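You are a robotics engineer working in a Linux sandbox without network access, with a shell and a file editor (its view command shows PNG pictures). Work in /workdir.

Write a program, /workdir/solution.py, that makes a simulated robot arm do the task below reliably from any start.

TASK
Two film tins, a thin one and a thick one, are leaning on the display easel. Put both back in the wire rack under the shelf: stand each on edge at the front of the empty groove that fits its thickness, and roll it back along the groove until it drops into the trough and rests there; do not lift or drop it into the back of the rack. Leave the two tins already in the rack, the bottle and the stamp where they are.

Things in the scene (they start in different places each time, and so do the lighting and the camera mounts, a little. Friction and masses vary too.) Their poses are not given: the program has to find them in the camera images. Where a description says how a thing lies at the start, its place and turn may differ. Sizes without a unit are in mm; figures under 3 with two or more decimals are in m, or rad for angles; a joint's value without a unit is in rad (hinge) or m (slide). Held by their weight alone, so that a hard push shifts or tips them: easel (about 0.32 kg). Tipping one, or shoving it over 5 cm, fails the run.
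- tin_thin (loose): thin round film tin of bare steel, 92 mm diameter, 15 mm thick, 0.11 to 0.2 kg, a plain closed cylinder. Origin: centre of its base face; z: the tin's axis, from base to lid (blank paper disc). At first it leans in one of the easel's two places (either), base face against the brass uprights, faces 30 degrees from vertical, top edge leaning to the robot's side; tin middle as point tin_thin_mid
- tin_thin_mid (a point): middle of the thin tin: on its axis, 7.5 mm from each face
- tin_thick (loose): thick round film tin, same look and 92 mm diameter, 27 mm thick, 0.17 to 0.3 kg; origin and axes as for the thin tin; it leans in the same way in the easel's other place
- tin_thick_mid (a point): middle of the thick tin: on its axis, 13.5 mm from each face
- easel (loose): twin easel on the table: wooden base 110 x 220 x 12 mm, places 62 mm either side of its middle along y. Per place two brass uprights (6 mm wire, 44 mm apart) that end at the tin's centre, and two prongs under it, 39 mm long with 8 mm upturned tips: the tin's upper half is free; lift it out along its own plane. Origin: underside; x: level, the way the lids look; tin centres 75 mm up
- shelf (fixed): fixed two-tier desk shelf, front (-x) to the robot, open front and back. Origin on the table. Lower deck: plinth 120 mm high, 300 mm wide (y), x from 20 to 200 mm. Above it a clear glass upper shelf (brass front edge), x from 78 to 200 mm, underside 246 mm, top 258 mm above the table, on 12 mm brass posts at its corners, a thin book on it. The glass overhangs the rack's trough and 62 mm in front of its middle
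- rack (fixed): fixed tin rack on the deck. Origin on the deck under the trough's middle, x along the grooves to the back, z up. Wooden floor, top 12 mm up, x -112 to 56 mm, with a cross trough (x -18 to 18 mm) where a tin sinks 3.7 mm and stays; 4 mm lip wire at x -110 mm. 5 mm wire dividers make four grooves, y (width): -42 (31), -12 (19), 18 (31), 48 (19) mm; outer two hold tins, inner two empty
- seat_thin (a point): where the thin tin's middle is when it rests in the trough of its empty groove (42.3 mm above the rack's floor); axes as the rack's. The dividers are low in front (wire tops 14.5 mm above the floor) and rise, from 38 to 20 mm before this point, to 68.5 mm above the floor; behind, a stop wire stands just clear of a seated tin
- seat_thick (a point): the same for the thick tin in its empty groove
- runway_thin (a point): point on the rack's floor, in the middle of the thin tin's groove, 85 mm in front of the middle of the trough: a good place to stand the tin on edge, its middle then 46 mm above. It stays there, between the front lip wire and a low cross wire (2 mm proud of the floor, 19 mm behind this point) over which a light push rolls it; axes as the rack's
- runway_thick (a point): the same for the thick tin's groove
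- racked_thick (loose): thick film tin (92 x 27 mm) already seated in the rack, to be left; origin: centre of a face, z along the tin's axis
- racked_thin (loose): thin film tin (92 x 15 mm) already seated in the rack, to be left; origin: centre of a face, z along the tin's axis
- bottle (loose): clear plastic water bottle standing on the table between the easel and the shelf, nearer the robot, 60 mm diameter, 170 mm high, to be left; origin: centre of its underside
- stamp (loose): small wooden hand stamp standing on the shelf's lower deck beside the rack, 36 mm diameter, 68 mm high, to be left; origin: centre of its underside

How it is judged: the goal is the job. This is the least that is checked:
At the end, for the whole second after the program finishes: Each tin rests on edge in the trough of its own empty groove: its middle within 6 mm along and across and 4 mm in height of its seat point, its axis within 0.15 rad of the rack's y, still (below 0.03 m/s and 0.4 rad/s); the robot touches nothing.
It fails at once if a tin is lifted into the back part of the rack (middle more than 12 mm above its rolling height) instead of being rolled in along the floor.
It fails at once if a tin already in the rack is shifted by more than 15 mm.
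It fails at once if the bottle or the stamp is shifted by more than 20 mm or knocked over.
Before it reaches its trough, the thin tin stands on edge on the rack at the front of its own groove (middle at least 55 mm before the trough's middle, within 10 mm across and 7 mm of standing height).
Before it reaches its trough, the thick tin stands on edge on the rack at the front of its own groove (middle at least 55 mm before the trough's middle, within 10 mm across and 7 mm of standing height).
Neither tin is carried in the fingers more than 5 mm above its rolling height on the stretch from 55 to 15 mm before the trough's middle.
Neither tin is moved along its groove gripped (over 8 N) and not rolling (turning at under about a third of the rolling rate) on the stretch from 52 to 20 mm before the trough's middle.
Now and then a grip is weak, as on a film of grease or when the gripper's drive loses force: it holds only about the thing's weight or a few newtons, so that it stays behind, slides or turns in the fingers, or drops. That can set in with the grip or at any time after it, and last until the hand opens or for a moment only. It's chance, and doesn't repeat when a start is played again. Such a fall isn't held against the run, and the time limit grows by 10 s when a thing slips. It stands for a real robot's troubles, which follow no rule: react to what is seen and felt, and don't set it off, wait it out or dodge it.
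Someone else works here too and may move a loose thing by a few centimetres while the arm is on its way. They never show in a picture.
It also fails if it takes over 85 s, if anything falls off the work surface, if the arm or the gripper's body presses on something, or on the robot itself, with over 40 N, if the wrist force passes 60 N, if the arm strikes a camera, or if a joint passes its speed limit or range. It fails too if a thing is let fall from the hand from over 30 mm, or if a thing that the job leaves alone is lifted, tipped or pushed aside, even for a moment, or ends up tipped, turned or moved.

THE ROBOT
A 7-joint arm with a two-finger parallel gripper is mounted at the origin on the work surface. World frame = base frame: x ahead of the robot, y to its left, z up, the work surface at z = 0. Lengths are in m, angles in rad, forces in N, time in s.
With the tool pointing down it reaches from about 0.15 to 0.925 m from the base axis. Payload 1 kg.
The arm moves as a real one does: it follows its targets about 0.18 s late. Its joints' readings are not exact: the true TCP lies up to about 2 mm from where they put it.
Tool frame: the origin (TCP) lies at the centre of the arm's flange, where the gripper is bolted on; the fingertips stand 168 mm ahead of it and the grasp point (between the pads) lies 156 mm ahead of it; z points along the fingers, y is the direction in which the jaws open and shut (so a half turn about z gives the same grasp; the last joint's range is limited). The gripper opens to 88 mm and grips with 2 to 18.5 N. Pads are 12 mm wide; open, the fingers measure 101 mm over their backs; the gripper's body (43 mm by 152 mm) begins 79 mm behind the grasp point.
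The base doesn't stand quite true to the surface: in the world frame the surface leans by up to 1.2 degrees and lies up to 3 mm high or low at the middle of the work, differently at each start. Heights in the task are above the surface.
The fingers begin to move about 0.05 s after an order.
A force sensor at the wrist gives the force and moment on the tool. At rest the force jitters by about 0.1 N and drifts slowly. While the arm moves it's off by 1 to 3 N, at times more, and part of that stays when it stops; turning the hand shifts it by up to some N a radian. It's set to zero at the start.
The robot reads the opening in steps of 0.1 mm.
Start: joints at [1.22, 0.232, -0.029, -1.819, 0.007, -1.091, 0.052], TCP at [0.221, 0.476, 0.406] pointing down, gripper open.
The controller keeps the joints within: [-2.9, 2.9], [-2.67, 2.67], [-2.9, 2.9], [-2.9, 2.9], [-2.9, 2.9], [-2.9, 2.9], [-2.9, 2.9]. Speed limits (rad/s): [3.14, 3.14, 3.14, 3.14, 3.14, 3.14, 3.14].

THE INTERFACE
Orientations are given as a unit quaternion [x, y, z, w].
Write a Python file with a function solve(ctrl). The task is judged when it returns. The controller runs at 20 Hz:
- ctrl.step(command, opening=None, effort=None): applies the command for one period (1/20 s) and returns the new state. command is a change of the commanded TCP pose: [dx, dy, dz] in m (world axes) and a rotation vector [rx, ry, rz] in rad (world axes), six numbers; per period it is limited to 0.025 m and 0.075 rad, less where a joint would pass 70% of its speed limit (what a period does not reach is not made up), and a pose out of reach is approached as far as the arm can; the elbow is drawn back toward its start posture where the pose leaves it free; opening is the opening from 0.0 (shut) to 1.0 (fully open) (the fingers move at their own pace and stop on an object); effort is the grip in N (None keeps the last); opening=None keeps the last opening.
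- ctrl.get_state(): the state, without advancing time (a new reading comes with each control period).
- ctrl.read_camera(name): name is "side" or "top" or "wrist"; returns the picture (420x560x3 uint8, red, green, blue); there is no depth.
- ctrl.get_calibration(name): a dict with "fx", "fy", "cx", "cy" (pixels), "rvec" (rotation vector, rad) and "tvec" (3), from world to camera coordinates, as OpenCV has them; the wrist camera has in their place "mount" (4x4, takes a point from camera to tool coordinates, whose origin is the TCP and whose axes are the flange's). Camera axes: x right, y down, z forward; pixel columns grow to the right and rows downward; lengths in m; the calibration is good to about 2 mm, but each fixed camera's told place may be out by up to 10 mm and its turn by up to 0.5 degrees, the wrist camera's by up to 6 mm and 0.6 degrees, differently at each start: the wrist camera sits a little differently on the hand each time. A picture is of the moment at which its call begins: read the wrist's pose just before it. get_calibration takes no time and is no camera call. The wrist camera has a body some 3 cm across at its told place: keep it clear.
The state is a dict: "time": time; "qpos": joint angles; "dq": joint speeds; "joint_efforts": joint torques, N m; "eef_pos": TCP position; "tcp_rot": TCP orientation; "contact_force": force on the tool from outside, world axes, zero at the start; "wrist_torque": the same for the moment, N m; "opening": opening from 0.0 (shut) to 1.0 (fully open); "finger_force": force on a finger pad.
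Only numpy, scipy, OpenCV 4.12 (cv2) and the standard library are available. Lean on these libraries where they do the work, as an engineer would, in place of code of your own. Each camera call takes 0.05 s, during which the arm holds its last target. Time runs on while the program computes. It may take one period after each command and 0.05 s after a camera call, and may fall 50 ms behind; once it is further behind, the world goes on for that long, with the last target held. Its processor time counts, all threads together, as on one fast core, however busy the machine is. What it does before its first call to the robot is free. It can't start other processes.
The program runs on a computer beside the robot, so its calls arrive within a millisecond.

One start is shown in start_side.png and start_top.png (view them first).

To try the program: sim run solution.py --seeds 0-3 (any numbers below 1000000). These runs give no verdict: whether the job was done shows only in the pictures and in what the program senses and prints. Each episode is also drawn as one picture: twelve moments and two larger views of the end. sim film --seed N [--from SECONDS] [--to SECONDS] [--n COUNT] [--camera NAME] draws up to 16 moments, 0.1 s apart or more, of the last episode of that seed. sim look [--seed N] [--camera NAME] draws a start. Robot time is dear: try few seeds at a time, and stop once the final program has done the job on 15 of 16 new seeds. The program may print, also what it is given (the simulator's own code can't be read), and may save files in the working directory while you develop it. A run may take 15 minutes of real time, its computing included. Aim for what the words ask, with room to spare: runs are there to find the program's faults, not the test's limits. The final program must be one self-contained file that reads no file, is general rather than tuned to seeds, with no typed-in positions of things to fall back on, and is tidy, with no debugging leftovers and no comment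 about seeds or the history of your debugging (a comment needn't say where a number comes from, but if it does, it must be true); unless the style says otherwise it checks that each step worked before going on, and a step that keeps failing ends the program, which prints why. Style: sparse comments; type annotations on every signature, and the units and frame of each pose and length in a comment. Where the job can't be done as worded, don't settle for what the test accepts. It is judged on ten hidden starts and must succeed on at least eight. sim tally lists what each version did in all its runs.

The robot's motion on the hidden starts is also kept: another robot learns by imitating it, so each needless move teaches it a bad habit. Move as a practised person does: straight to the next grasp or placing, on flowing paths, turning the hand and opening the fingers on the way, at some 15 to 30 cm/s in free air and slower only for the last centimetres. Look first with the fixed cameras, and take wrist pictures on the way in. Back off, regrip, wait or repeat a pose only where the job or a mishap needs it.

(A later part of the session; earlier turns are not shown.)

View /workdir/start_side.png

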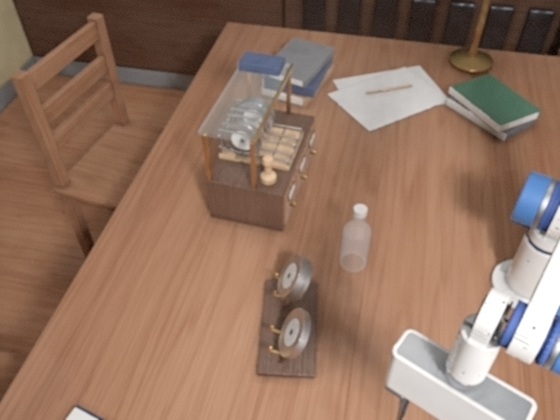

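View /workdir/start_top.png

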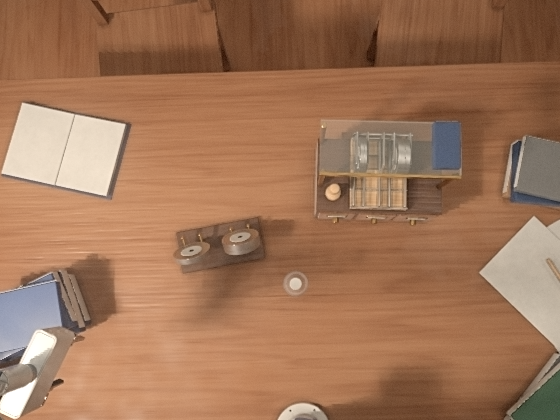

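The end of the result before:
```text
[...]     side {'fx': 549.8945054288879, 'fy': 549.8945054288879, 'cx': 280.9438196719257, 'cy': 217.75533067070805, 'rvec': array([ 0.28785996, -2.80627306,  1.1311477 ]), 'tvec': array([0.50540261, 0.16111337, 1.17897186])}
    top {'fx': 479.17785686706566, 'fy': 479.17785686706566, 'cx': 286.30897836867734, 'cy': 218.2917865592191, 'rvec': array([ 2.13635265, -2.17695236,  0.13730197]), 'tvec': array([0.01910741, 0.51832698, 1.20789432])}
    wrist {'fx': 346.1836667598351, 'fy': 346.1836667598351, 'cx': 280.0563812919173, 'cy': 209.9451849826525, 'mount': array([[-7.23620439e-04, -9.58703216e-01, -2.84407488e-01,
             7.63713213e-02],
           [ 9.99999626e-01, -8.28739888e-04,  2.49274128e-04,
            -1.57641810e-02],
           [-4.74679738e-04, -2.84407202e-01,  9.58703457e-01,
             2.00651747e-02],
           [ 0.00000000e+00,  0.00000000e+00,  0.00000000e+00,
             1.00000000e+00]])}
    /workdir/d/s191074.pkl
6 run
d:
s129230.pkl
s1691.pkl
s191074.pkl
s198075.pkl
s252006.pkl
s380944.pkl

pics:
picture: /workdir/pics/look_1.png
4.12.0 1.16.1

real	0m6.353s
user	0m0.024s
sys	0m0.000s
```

```bash
cd /workdir; i=0; for f in 129230 380944 1691 198075 252006 191074; do mv d/s$f.pkl d/start$i.pkl; i=$((i+1)); done
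cat > v0.py <<'E'
import pickle,cv2,numpy as np
from scipy.spatial.transform import Rotation as R
D=[pickle.load(open(f'd/start{i}.pkl','rb')) for i in range(6)]
for n in ['top','side']:
    im=[d[n][1][0][...,::-1] for d in D]
    cv2.imwrite(f'pics/{n}.png',np.vstack([np.hstack(im[:3]),np.hstack(im[3:])]))
    for d in D:
        c=d[n][0]; print(n,-R.from_rotvec(c['rvec']).inv().apply(c['tvec']))
d=D[0]
cv2.imwrite('pics/z.png',np.hstack([cv2.resize(d['top'][1][0][100:320,150:480,::-1],None,fx=4,fy=4,interpolation=cv2.INTER_CUBIC),cv2.resize(d['side'][1][0][40:392,180:380,::-1],None,fx=2.5,fy=2.5,interpolation=cv2.INTER_CUBIC)]))
E
python3 v0.py
```

View /workdir/pics/top.png

View /workdir/pics/side.png

View /workdir/pics/z.png

View /workdir/pics/look_1.png

```text
top [ 0.37296821 -0.00279782  1.2584309 ]
top [0.37120186 0.02469191 1.27612114]
top [0.36050238 0.02053295 1.28255934]
top [0.35215217 0.01441236 1.27833014]
top [0.36697631 0.01412004 1.28019786]
top [0.36257639 0.01211104 1.26349845]
side [0.34113893 0.78627054 0.94732285]
side [0.35625702 0.81172434 0.95258461]
side [0.33443698 0.80350441 0.98312068]
side [0.30165257 0.81905849 0.93687062]
side [0.36730937 0.78557386 0.9675838 ]
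side [0.32167884 0.79039882 0.97116239]
```

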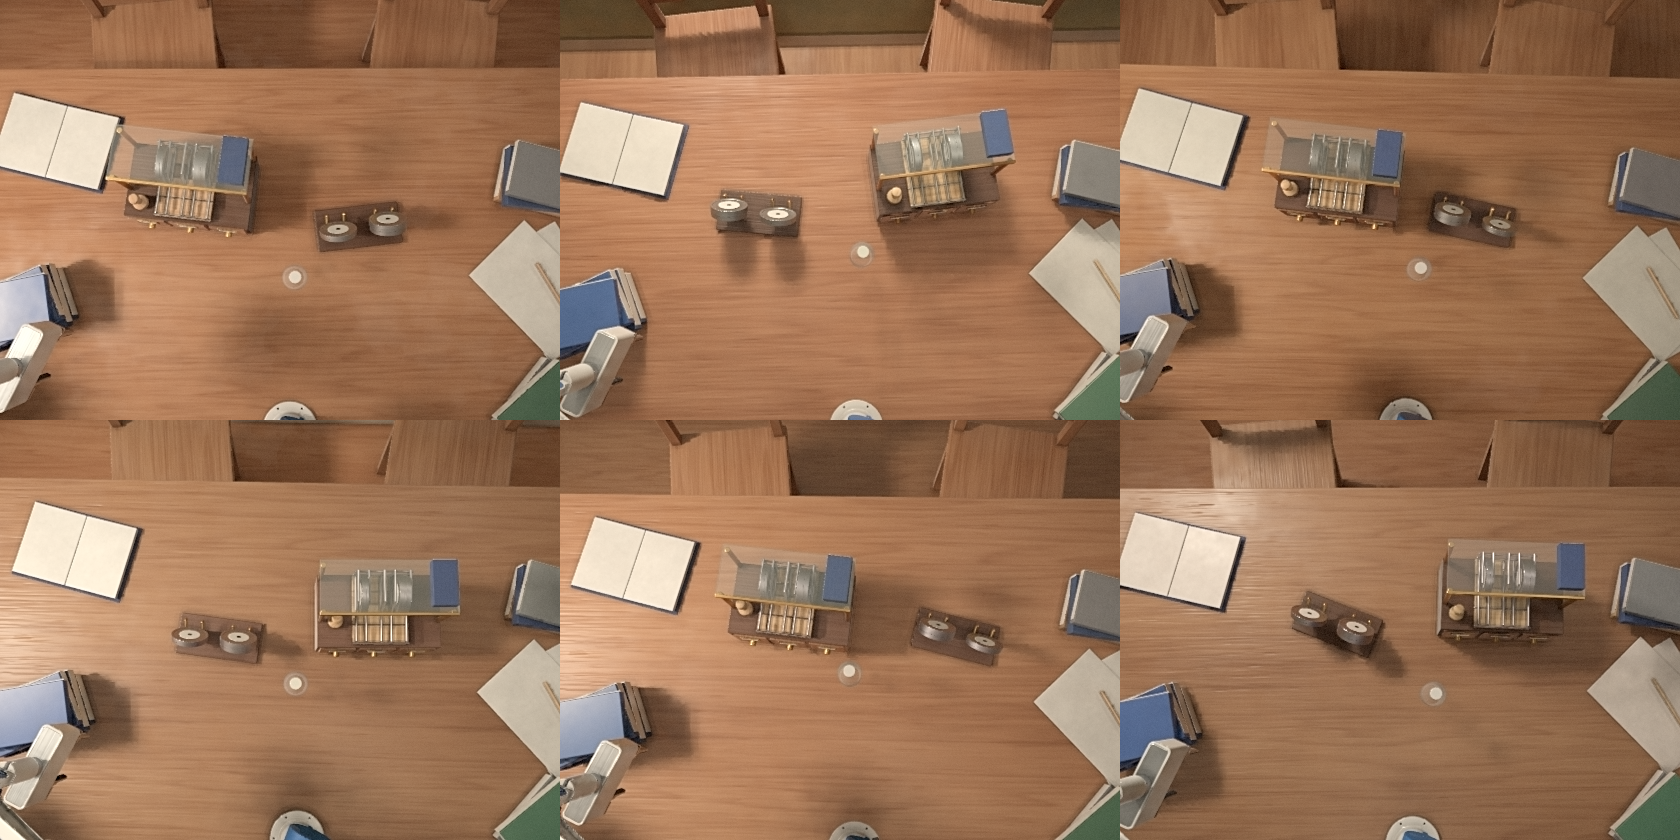

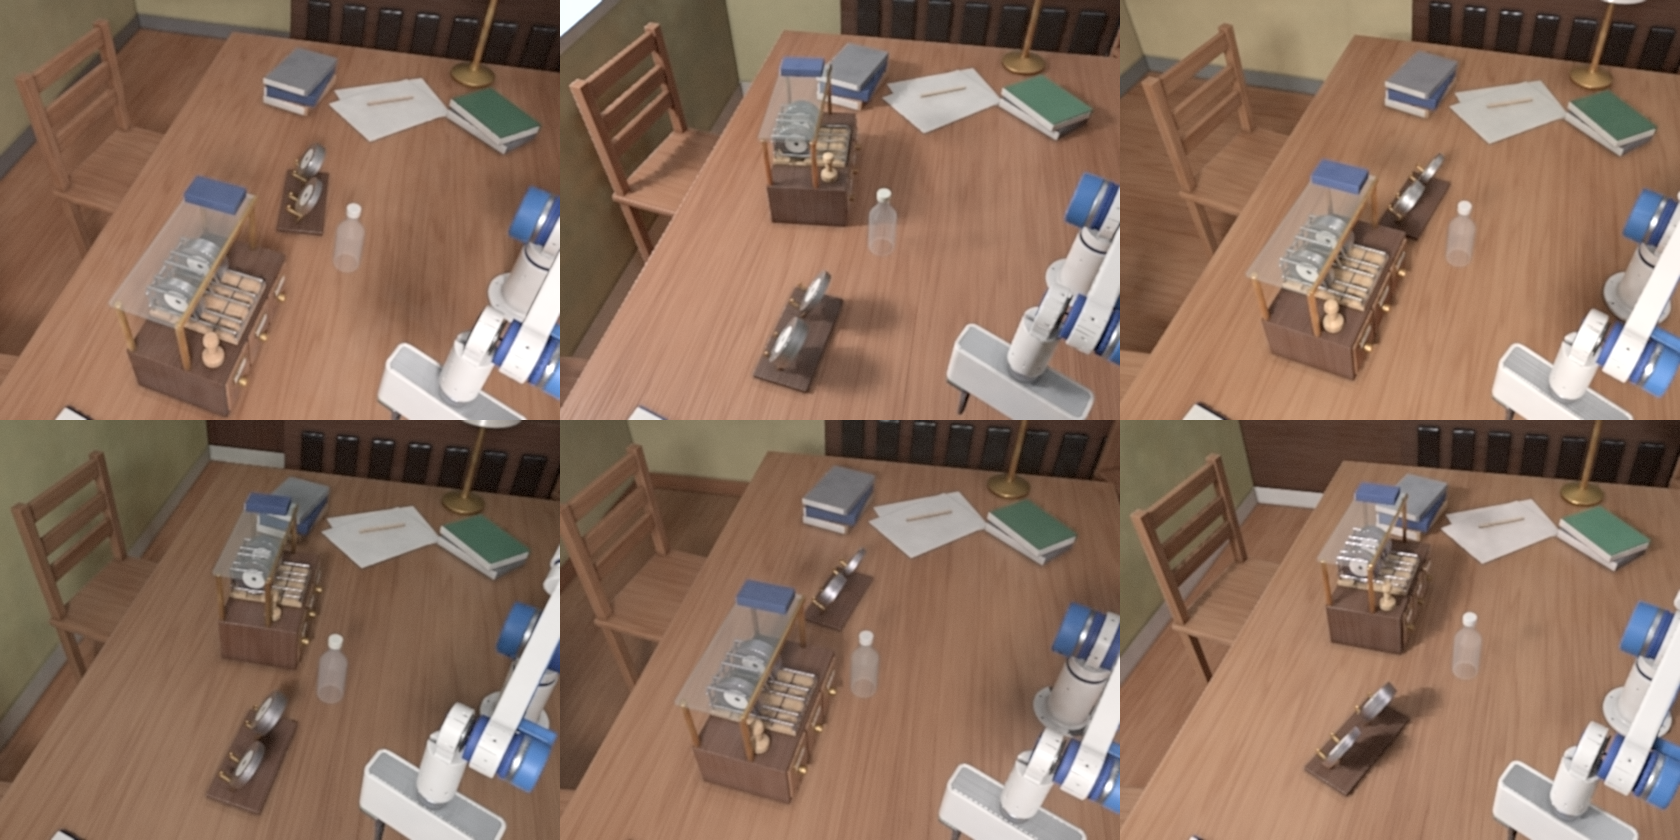

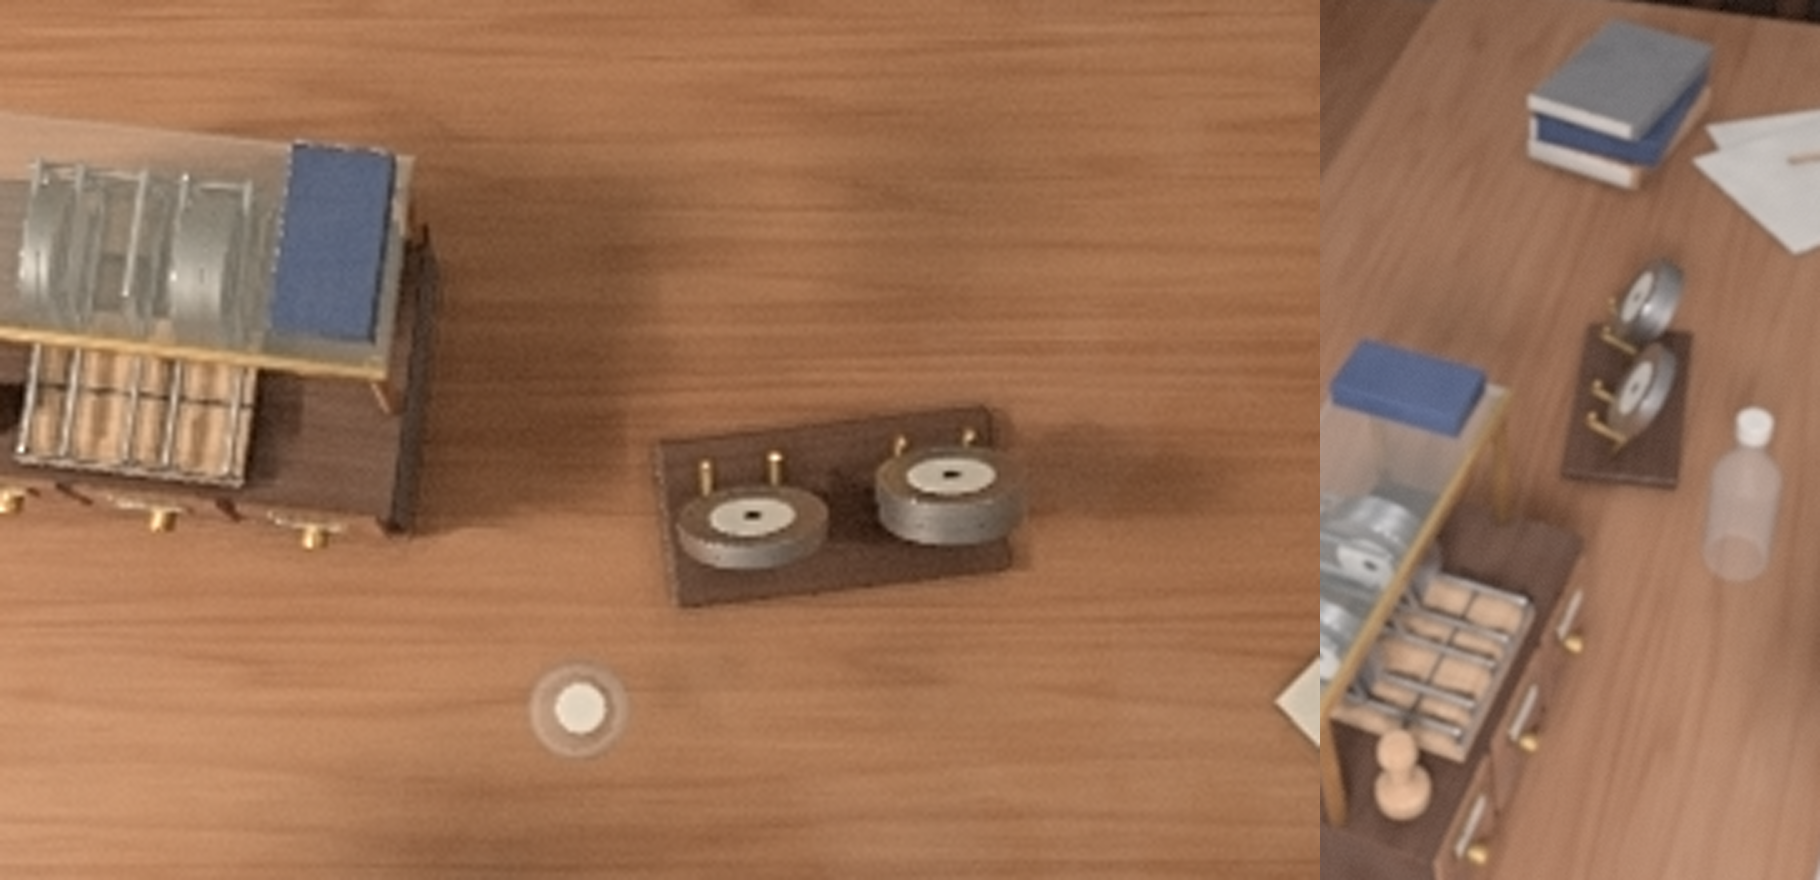

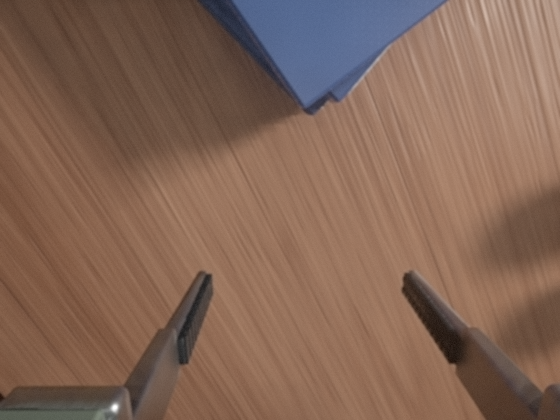

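```bash
cd /workdir; cat > v1.py <<'E'
import pickle,cv2,numpy as np
from scipy.spatial.transform import Rotation as R
D=[pickle.load(open(f'd/start{i}.pkl','rb')) for i in range(6)]
im=[d['wrist'][1][0][...,::-1] for d in D]
cv2.imwrite(f'pics/w.png',np.vstack([np.hstack(im[:3]),np.hstack(im[3:])]))
def bp(c,u,v,z):
    r=R.from_rotvec(c['rvec']).inv(); o=-r.apply(c['tvec']); d=r.apply([(u-c['cx'])/c['fx'],(v-c['cy'])/c['fy'],1]); return o+d*(z-o[2])/d[2]
c=D[0]['top'][0]
for u,v,z in [(752,515,.079),(951,474,.082),(18,462,.135),(243,484,.135),(580,707,.17),(660,442,.012),(678,605,.012),(988,408,.012),(1010,568,.012),(295,143,.272),(395,152,.272),(272,333,.272),(372,342,.272),(0,335,.258),(385,372,.258)]:
    print(bp(c,150+(u+.5)/4-.5,100+(v+.5)/4-.5,z).round(4))
E
python3 v1.py
```

View /workdir/pics/w.png

```text
[ 0.5003 -0.1198  0.079 ]
[ 0.5241 -0.243   0.082 ]
[0.5308 0.3199 0.135 ]
[0.5161 0.1861 0.135 ]
[ 0.3828 -0.0113  0.17  ]
[ 0.5564 -0.0673  0.012 ]
[ 0.4493 -0.077   0.012 ]
[ 0.5765 -0.2832  0.012 ]
[ 0.471  -0.2932  0.012 ]
[0.6811 0.1373 0.272 ]
[0.6754 0.0841 0.272 ]
[0.5783 0.1487 0.272 ]
[0.5729 0.0961 0.272 ]
[0.5819 0.2959 0.258 ]
[0.5595 0.0906 0.258 ]
```

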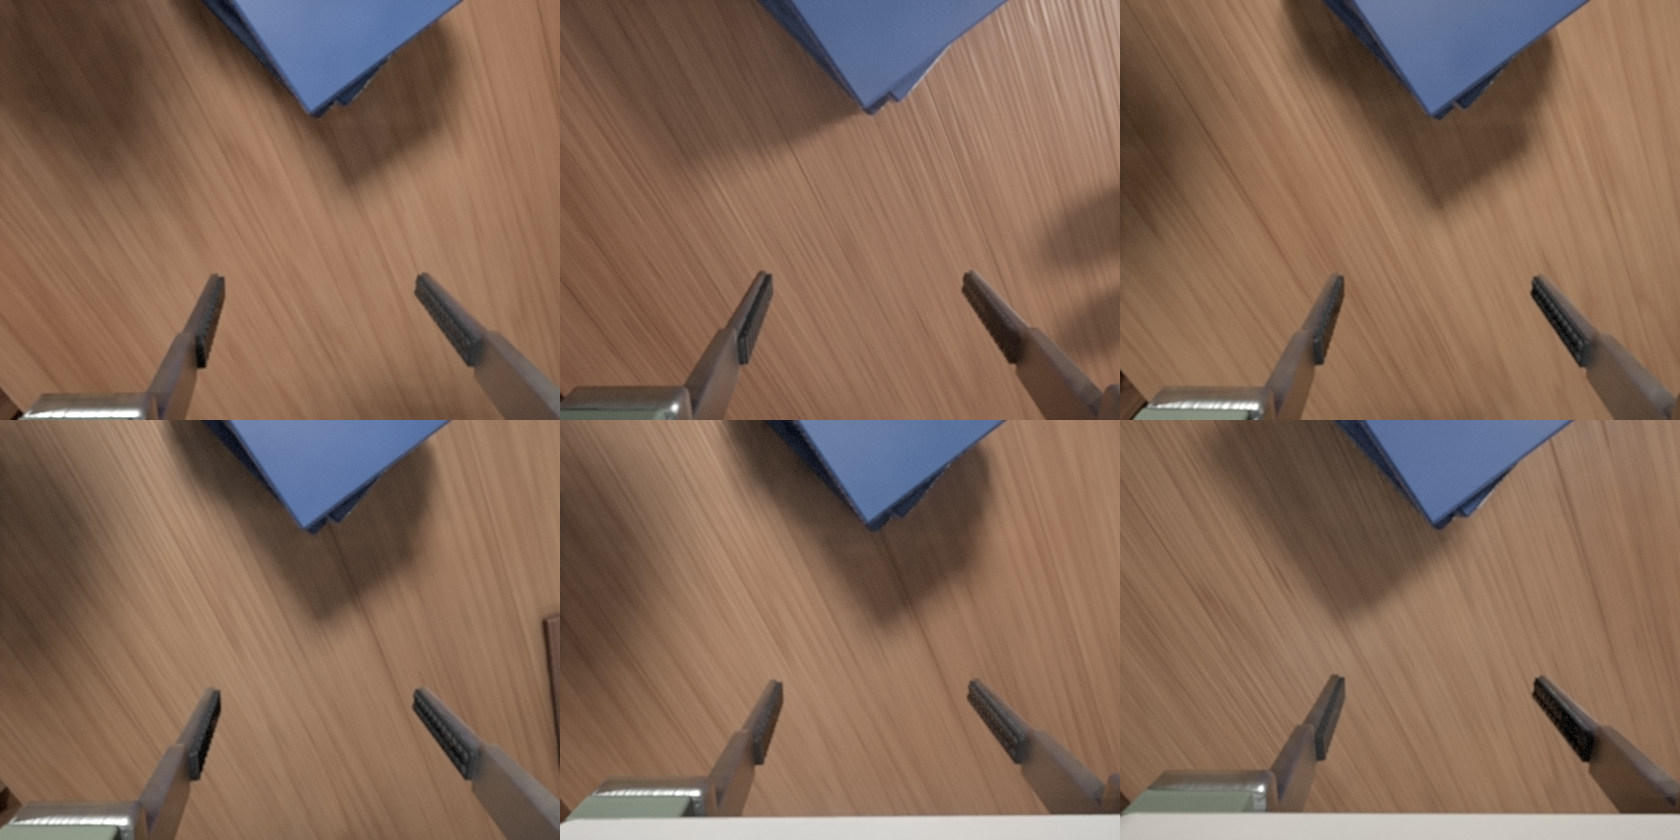

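```bash
cd /workdir; cat > p1.py <<'E'
import numpy as np, cv2, pickle
from scipy.spatial.transform import Rotation as R
def fr(y,z): return R.from_matrix(np.c_[np.cross(y,z),y,z])
def solve(ctrl):
    s=ctrl.get_state(); P=s['eef_pos'].copy(); Q=R.from_quat(s['tcp_rot']); log=[]; pics=[]
    def step(p,q,o=None):
        nonlocal P,Q
        s=ctrl.step(np.r_[p-P,(q*Q.inv()).as_rotvec()],o); P,Q=p,q; log.append((p,q.as_quat(),s,o))
    def snap(tag):
        s=ctrl.get_state(); pics.append((tag,s,ctrl.read_camera('wrist')))
    def go(g,q,tag,o=None,mid=False):
        g0=P+Q.apply([0,0,.156]); q0=Q; rv=(q*Q.inv()).as_rotvec()
        n=int(max(np.linalg.norm(g-g0)/.2,np.linalg.norm(rv)/.7,.6)*20)
        for i in range(1,n+1):
            a=.5-.5*np.cos(np.pi*i/n); qq=R.from_rotvec(rv*a)*q0
            step(g0+(g-g0)*a-qq.apply([0,0,.156]),qq,o)
            if mid and i==int(n*.7): snap(tag+'m')
        for i in range(10): step(P,Q)
        snap(tag); s=ctrl.get_state(); print(tag,s['time'],s['qpos'].round(2),(s['eef_pos']-P).round(4),(R.from_quat(s['tcp_rot'])*Q.inv()).as_rotvec().round(3),s['contact_force'].round(1))
    E=R.from_euler('z',5.5,degrees=True); n=E.apply([.866025,0,.5]); u=E.apply([-.5,0,.866025])
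    c=np.array([.494,-.12,.075])
    go(c+[0,0.0,.26],fr(E.apply([1,0,0]),[0,0,-1.]),'e0')
    go(c+[0,0.0,.12],fr(E.apply([1,0,0]),[0,0,-1.]),'e1')
    go(c+u*.14,fr(n,-u),'e2')
    go(c+u*.075,fr(n,-u),'e3',.6)
    go(c+[0,-.06,.12],fr(E.apply([0,-1,0]),[0,0,-1.]),'e4',.3)
    go(c+[0.05,-.06,.08],fr(E.apply([0,-1,0]),E.apply([-.5,0,-.866025])),'e5',0)
    K=R.from_euler('z',-6.3,degrees=True); o=np.array([.633,.241,.132])
    def rk(p): return fr(K.apply([0,-1,0]),K.apply([np.sin(p),0,-np.cos(p)]))
    go(c+[0,0,.25],rk(.2),'t',1)
    go(o+K.apply([-.12,0,.19]),rk(.3),'r0',mid=True)
    go(o+K.apply([-.11,0,.11]),rk(.6),'r1')
    go(o+K.apply([-.09,0,.06]),rk(.6),'r2',.3)
    go(o+K.apply([-.15,0,.04]),rk(.8),'r3',0)
    go(o+K.apply([-.2,0,.06]),rk(1.1),'r4',0)
    go(o+K.apply([-.13,0.0,.14]),R.from_euler('z',.8)*rk(.6),'r5',1)
    pickle.dump((log,pics),open('/workdir/d/fly0.pkl','wb'))
E
sim run p1.py --seeds 0; cat > v2.py <<'E'
import pickle,cv2,numpy as np
log,pics=pickle.load(open('d/fly0.pkl','rb'))
im={t:i[...,::-1] for t,s,i in pics}
def sheet(n,ts): cv2.imwrite(n,cv2.resize(np.vstack([np.hstack([im[t] for t in ts[:3]]),np.hstack([im[t] for t in ts[3:]])]),None,fx=1.19,fy=1.19,interpolation=cv2.INTER_CUBIC))
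sheet('pics/a.png',['e%d'%i for i in range(6)]);sheet('pics/b.png',['r%d'%i for i in range(6)])
E
python3 v2.py; ls pics
```

View /workdir/pics/a.png

View /workdir/pics/b.png

```text
seed 0: ran (23.35 s)
  peaks (forces smoothed over 0.04 s; joint_speed as a share of its limit): {'wrist_N': 0.58, 'joint_speed': 0.67}
  printed:
    e0 3.85 [ 0.12  0.19 -0.34 -1.69  0.07 -1.27 -1.9 ] [0.0007 0.0002 0.001 ] [ 0.001 -0.001  0.   ] [-2.  -0.1 -0.1]
    e1 5.05 [ 0.01  0.3  -0.23 -1.89  0.08 -0.97 -1.92] [0.0004 0.0001 0.0003] [0.002 0.001 0.   ] [-2.  -0.1 -0.1]
    e2 6.3 [-0.16 -0.   -0.2  -2.29  0.56 -0.44 -2.49] [0.0004 0.0001 0.0007] [0.001 0.001 0.001] [-1.6  0.1 -0.6]
    e3 7.45 [-0.27  0.15 -0.08 -2.29  0.82 -0.32 -2.75] [0.0004 0.0001 0.001 ] [ 0.001 -0.001  0.001] [-1.6 -0.1 -0.5]
    e4 10.3 [ 0.02  0.36 -0.38 -1.83  0.16 -0.98 -0.53] [0.0005 0.0001 0.001 ] [ 0.    -0.002  0.   ] [ 2.7 -2.3  0. ]
    e5 11.55 [-0.06  0.69 -0.21 -1.47 -0.04 -1.48 -0.34] [0.0002 0.     0.0003] [ 0.    -0.001 -0.   ] [ 1.9 -2.1 -1.8]
    t 13.15 [-0.    0.07 -0.19 -1.85  0.03 -1.03 -0.1 ] [0.0005 0.0003 0.0003] [-0.    -0.     0.001] [ 3.  -3.1  0.6]
    r0 15.6 [ 0.5   0.13  0.12 -1.81 -0.26 -0.98  0.85] [ 0.0001 -0.      0.0008] [-0.    -0.002 -0.001] [ 2.6 -3.2  1. ]
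    r1 16.75 [ 0.72  0.18 -0.05 -2.09 -0.8  -0.58  1.4 ] [0.0004 0.0001 0.0012] [ 0.    -0.002 -0.   ] [ 2.3 -2.6  1.9]
    r2 17.9 [ 0.79  0.29 -0.17 -2.1  -0.89 -0.45  1.5 ] [-0.0002 -0.0001  0.0006] [-0.    -0.001  0.   ] [ 2.2 -2.5  1.8]
    r3 19.05 [ 1.08  0.31 -0.37 -2.29 -1.58 -0.47  2.31] [0.0012 0.0003 0.0011] [-0.     0.001  0.   ] [ 2.3 -3.   2.5]
    r4 20.2 [ 1.16  0.32 -0.24 -2.45 -1.87 -0.87  2.75] [0.0011 0.0002 0.0009] [-0.     0.001 -0.   ] [ 1.3 -2.7  3.3]
    r5 22.05 [ 0.83  0.07 -0.26 -2.26 -0.84 -0.14  0.9 ] [-0.043   0.016  -0.0344] [ 0.024 -0.137 -0.233] [ 1.2 -1.2  2.4]
seed 0 drawn, picture: /workdir/pics/film_7_0.png
1 run
a.png
b.png
film_7_0.png
look_1.png
side.png
top.png
w.png
z.png
```

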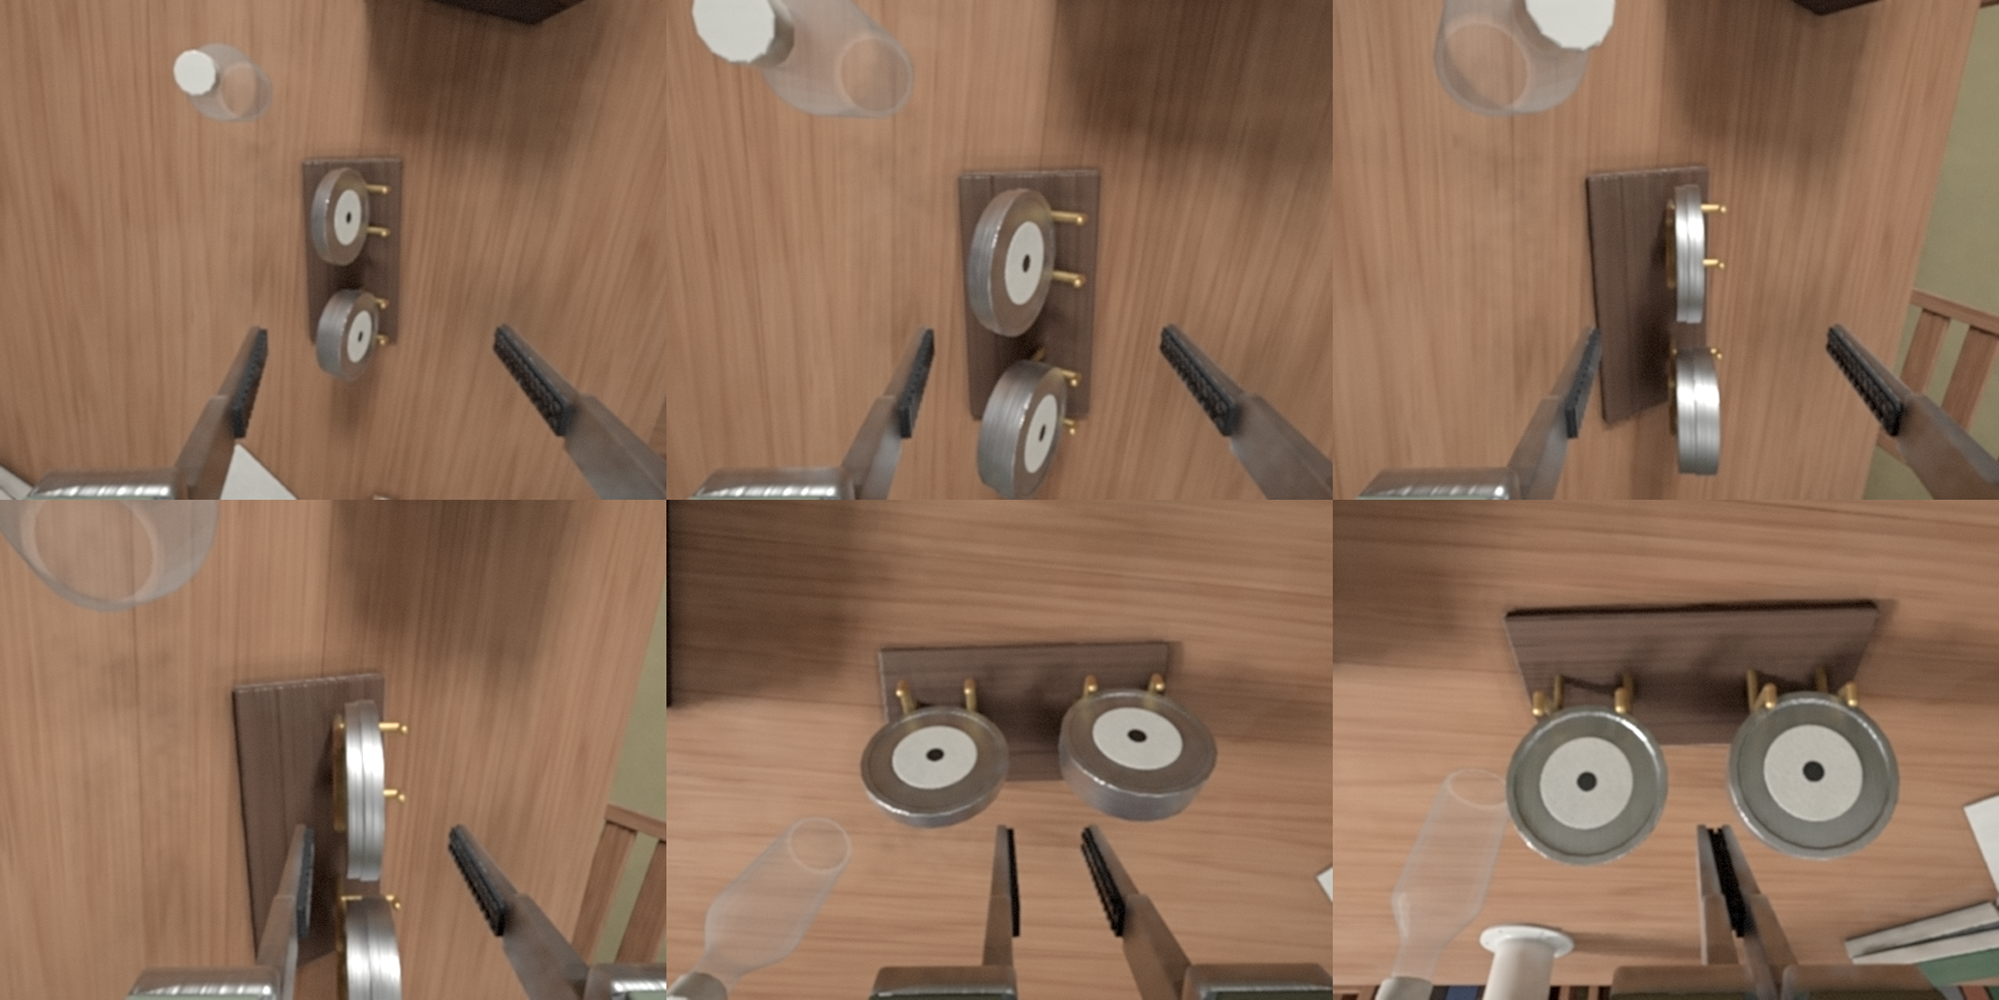

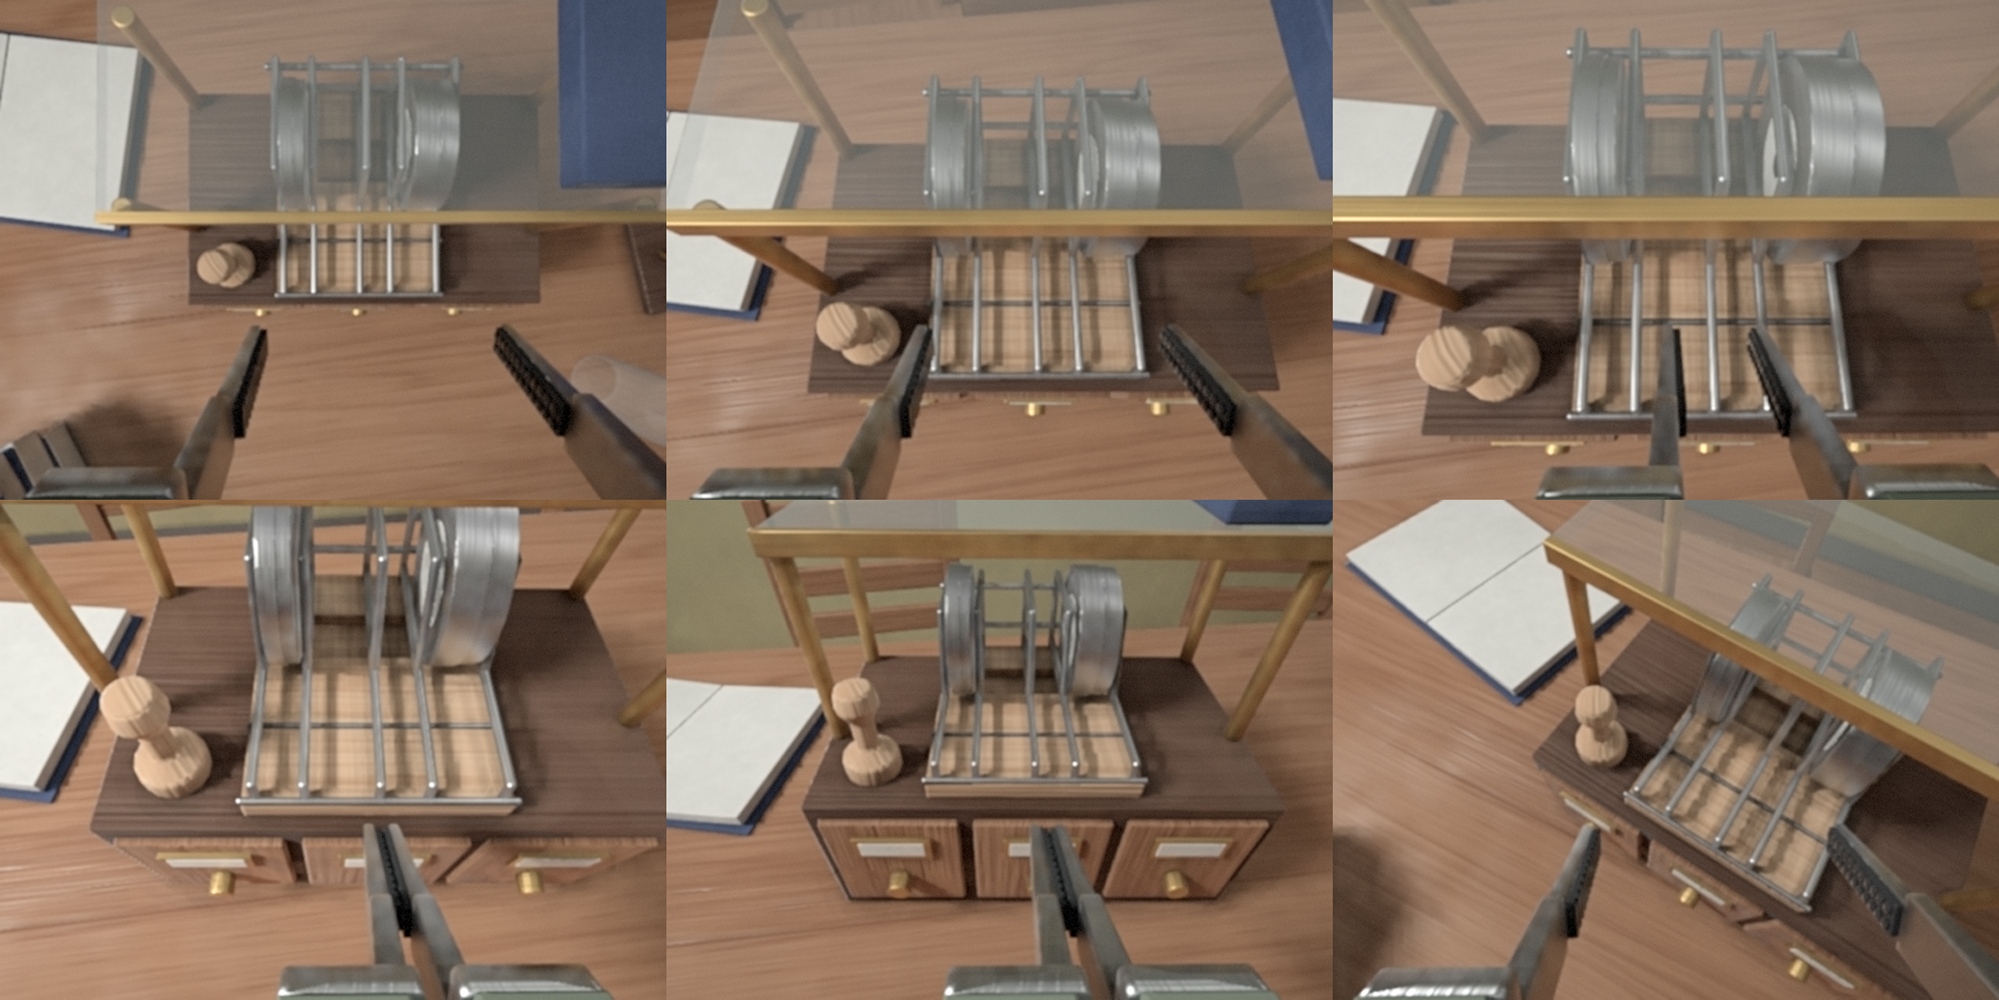

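```bash
cd /workdir; cat > k.py <<'E'
import pickle,numpy as np,itertools
from scipy.spatial.transform import Rotation as R
log,pics=pickle.load(open('d/fly0.pkl','rb'))
q=np.array([l[2]['qpos'] for l in log]);P=np.array([l[2]['eef_pos'] for l in log]);Q=R.from_quat([l[2]['tcp_rot'] for l in log]);t=np.array([l[2]['time'] for l in log]);C=np.array([l[0] for l in log])
best=[]
for sg in itertools.product([1,-1],repeat=6):
    sg=(1,)+sg; r=R.identity(len(q))
    for i,a in enumerate('zyzyzyz'): r=r*R.from_euler(a,sg[i]*q[:,i:i+1])
    d=r.inv()*Q; best.append(((d*d[0].inv()).magnitude().max(),sg,d[0].as_rotvec()))
best.sort(key=lambda b:b[0]);print(best[:3])
sg=best[0][1]; r=R.identity(len(q)); A=[r.as_matrix()[:,:,2:]]
for i,a in enumerate('zyzyzyz'):
    r=r*R.from_euler(a,sg[i]*q[:,i:i+1]); M=r.as_matrix(); A.append(M[:,:,[0,2]] if a=='y' else M[:,:,[0,1]])
A=np.concatenate(A,2).reshape(len(q)*3,-1); x=np.linalg.lstsq(A,P.ravel(),rcond=None)[0]; print(x[0],x[1:].reshape(-1,2).round(4),abs(A@x-P.ravel()).max())
for i in list(range(0,14))+list(range(60,92)): print(round(t[i],2),C[i].round(4),P[i].round(4),log[i][2]['contact_force'].round(2))
print([(round(l[2]['time'],2),l[3],round(l[2]['opening'],3),round(l[2]['finger_force'],1)) for l in log if 10.2<l[2]['time']<13])
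E
python3 k.py
```

View /workdir/pics/film_7_0.png

```text
[(np.float64(9.933048547070467e-16), (1, 1, 1, -1, 1, -1, 1), array([ 1.63493836e-16,  1.12402012e-17, -3.14159265e+00])), (np.float64(0.9172325748903559), (1, 1, -1, -1, 1, -1, 1), array([ 1.70133150e-03,  2.01025302e-02, -3.08589340e+00])), (np.float64(0.9397256184385884), (1, -1, 1, -1, 1, -1, 1), array([-0.72036122,  0.06025572, -3.0571863 ]))]
0.22975999999999913 [[-0.      0.0644]
 [ 0.      0.5207]
 [ 0.     -0.0603]
 [ 0.      0.4585]
 [-0.     -0.0351]
 [ 0.      0.1193]
 [ 0.     -0.    ]] 8.326672684688674e-16
0.05 [0.2212 0.4757 0.4053] [0.221  0.4761 0.4053] [-0.01 -0.01  0.01]
0.1 [0.2216 0.4747 0.4055] [0.221  0.476  0.4053] [-0.   -0.04  0.02]
0.15 [0.2224 0.473  0.4057] [0.221  0.476  0.4053] [0.   0.09 0.02]
0.2 [0.2235 0.4707 0.4061] [0.2211 0.476  0.4054] [-0.37  0.36 -0.04]
0.25 [0.2249 0.4676 0.4065] [0.2212 0.4753 0.4056] [-0.08  0.18 -0.14]
0.3 [0.2265 0.464  0.407 ] [0.2218 0.4738 0.4059] [-0.47  0.09  0.16]
0.35 [0.2285 0.4596 0.4076] [0.2228 0.4715 0.4063] [-0.25  0.94  0.35]
0.4 [0.2308 0.4547 0.4084] [0.2243 0.4685 0.4069] [-0.59  0.19  0.31]
0.45 [0.2333 0.4491 0.4092] [0.226  0.4648 0.4074] [-0.05  0.26  0.28]
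0.5 [0.2362 0.4429 0.4101] [0.2281 0.4605 0.4081] [-0.22  0.24  0.14]
0.55 [0.2393 0.4361 0.411 ] [0.2304 0.4556 0.4089] [-0.32  0.5  -0.78]
0.6 [0.2427 0.4287 0.4121] [0.233  0.4501 0.4097] [-0.7   0.1  -0.11]
0.65 [0.2463 0.4208 0.4132] [0.236  0.4441 0.4106] [-0.47  1.    0.09]
0.7 [0.2502 0.4123 0.4145] [0.239  0.4375 0.4117] [-0.88  0.18 -0.06]
3.05 [ 0.4902 -0.1116  0.4898] [ 0.4806 -0.0973  0.4885] [-1.71 -0.64  0.45]
3.1 [ 0.4915 -0.1146  0.4902] [ 0.4829 -0.1025  0.4893] [-1.36  0.49  0.22]
3.15 [ 0.4926 -0.117   0.4906] [ 0.485  -0.107   0.4899] [-1.71 -0.15 -0.31]
3.2 [ 0.4934 -0.1187  0.4908] [ 0.4869 -0.1107  0.4905] [-2.1  -0.46 -0.11]
3.25 [ 0.4938 -0.1197  0.491 ] [ 0.4888 -0.1137  0.4909] [-1.75 -0.32  0.21]
3.3 [ 0.494 -0.12   0.491] [ 0.4904 -0.1158  0.4912] [-1.85 -0.3  -0.26]
3.35 [ 0.494 -0.12   0.491] [ 0.4916 -0.1173  0.4914] [-2.03 -0.52  0.03]
3.4 [ 0.494 -0.12   0.491] [ 0.4924 -0.1184  0.4915] [-2.14 -0.26  0.12]
3.45 [ 0.494 -0.12   0.491] [ 0.493  -0.119   0.4916] [-2.19 -0.06  0.18]
3.5 [ 0.494 -0.12   0.491] [ 0.4935 -0.1194  0.4914] [-2.02  0.21 -0.09]
3.55 [ 0.494 -0.12   0.491] [ 0.494  -0.1195  0.4911] [-2.03 -0.02 -0.22]
3.6 [ 0.494 -0.12   0.491] [ 0.4944 -0.1195  0.491 ] [-2.21  0.11 -0.37]
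3.65 [ 0.494 -0.12   0.491] [ 0.4947 -0.1195  0.4911] [-2.12 -0.01 -0.33]
3.7 [ 0.494 -0.12   0.491] [ 0.4948 -0.1196  0.4915] [-2.05 -0.05 -0.15]
3.75 [ 0.494 -0.12   0.491] [ 0.4949 -0.1197  0.4919] [-1.97  0.06 -0.35]
3.8 [ 0.494 -0.12   0.491] [ 0.4948 -0.1197  0.492 ] [-1.94 -0.08 -0.16]
3.9 [ 0.494 -0.12   0.489] [ 0.4945 -0.1198  0.4919] [-1.93 -0.19 -0.28]
3.95 [ 0.494 -0.12   0.483] [ 0.4944 -0.1198  0.4917] [-2.1   0.09 -0.05]
4.0 [ 0.494  -0.12    0.4734] [ 0.4943 -0.1199  0.4905] [-2.32  0.25  0.22]
4.05 [ 0.494  -0.12    0.4608] [ 0.4942 -0.1199  0.4877] [-1.85  0.    0.58]
4.1 [ 0.494  -0.12    0.4458] [ 0.494  -0.1201  0.4824] [-1.68 -0.47  0.63]
4.15 [ 0.494  -0.12    0.4294] [ 0.494  -0.1201  0.474 ] [-1.69 -0.68  0.24]
4.2 [ 0.494  -0.12    0.4126] [ 0.4941 -0.1201  0.4628] [-1.24 -0.78  1.12]
4.25 [ 0.494  -0.12    0.3962] [ 0.4943 -0.1201  0.4496] [-1.74 -0.86  0.87]
4.3 [ 0.494  -0.12    0.3812] [ 0.4944 -0.12    0.4348] [-1.55 -0.45  0.5 ]
4.35 [ 0.494  -0.12    0.3686] [ 0.4944 -0.1199  0.4194] [-1.68 -0.76 -0.89]
4.4 [ 0.494 -0.12   0.359] [ 0.4944 -0.1199  0.4043] [-2.64  0.3  -0.19]
4.45 [ 0.494 -0.12   0.353] [ 0.4943 -0.1198  0.3902] [-1.4   0.46 -1.11]
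4.5 [ 0.494 -0.12   0.351] [ 0.4941 -0.1197  0.3779] [-1.85 -0.07 -1.02]
4.55 [ 0.494 -0.12   0.351] [ 0.4938 -0.1197  0.3683] [-1.29  0.66 -1.2 ]
4.6 [ 0.494 -0.12   0.351] [ 0.4936 -0.1197  0.3616] [-1.66  0.21 -0.53]
4.65 [ 0.494 -0.12   0.351] [ 0.4936 -0.1198  0.3576] [-1.72 -0.17 -0.6 ]
[(10.25, None, 0.3, 0.0), (10.35, 0, 0.3, 0.0), (10.4, 0, 0.254, 0.0), (10.45, 0, 0.169, 0.0), (10.5, 0, 0.072, 0.0), (10.55, 0, 0.026, 0.0), (10.6, 0, 0.009, 0.0), (10.65, 0, 0.006, 0.0), (10.7, 0, 0.006, 0.0), (10.75, 0, 0.006, 0.0), (10.8, 0, 0.006, 0.0), (10.85, 0, 0.006, 0.0), (10.9, 0, 0.006, 0.0), (10.95, 0, 0.006, 0.0), (11.0, 0, 0.006, 0.0), (11.05, None, 0.006, 0.0), (11.1, None, 0.006, 0.0), (11.15, None, 0.006, 0.0), (11.2, None, 0.006, 0.0), (11.25, None, 0.006, 0.0), (11.3, None, 0.006, 0.0), (11.35, None, 0.006, 0.0), (11.4, None, 0.006, 0.0), (11.45, None, 0.006, 0.0), (11.5, None, 0.006, 0.0), (11.6, 1, 0.006, 0.0), (11.65, 1, 0.051, 0.0), (11.7, 1, 0.137, 0.0), (11.75, 1, 0.235, 0.0), (11.8, 1, 0.34, 0.0), (11.85, 1, 0.444, 0.0), (11.9, 1, 0.549, 0.0), (11.95, 1, 0.657, 0.0), (12.0, 1, 0.762, 0.0), (12.05, 1, 0.868, 0.0), (12.1, 1, 0.952, 0.0), (12.15, 1, 0.983, 0.0), (12.2, 1, 0.995, 0.0), (12.25, 1, 0.998, 0.0), (12.3, 1, 0.999, 0.0), (12.35, 1, 0.999, 0.0), (12.4, 1, 1.001, 0.0), (12.45, 1, 1.001, 0.0), (12.5, 1, 1.001, 0.0), (12.55, 1, 1.001, 0.0), (12.6, 1, 1.001, 0.0), (12.65, None, 1.001, 0.0), (12.7, None, 1.001, 0.0), (12.75, None, 1.001, 0.0), (12.8, None, 1.001, 0.0), (12.85, None, 1.001, 0.0), (12.9, None, 1.001, 0.0), (12.95, None, 1.001, 0.0)]
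```

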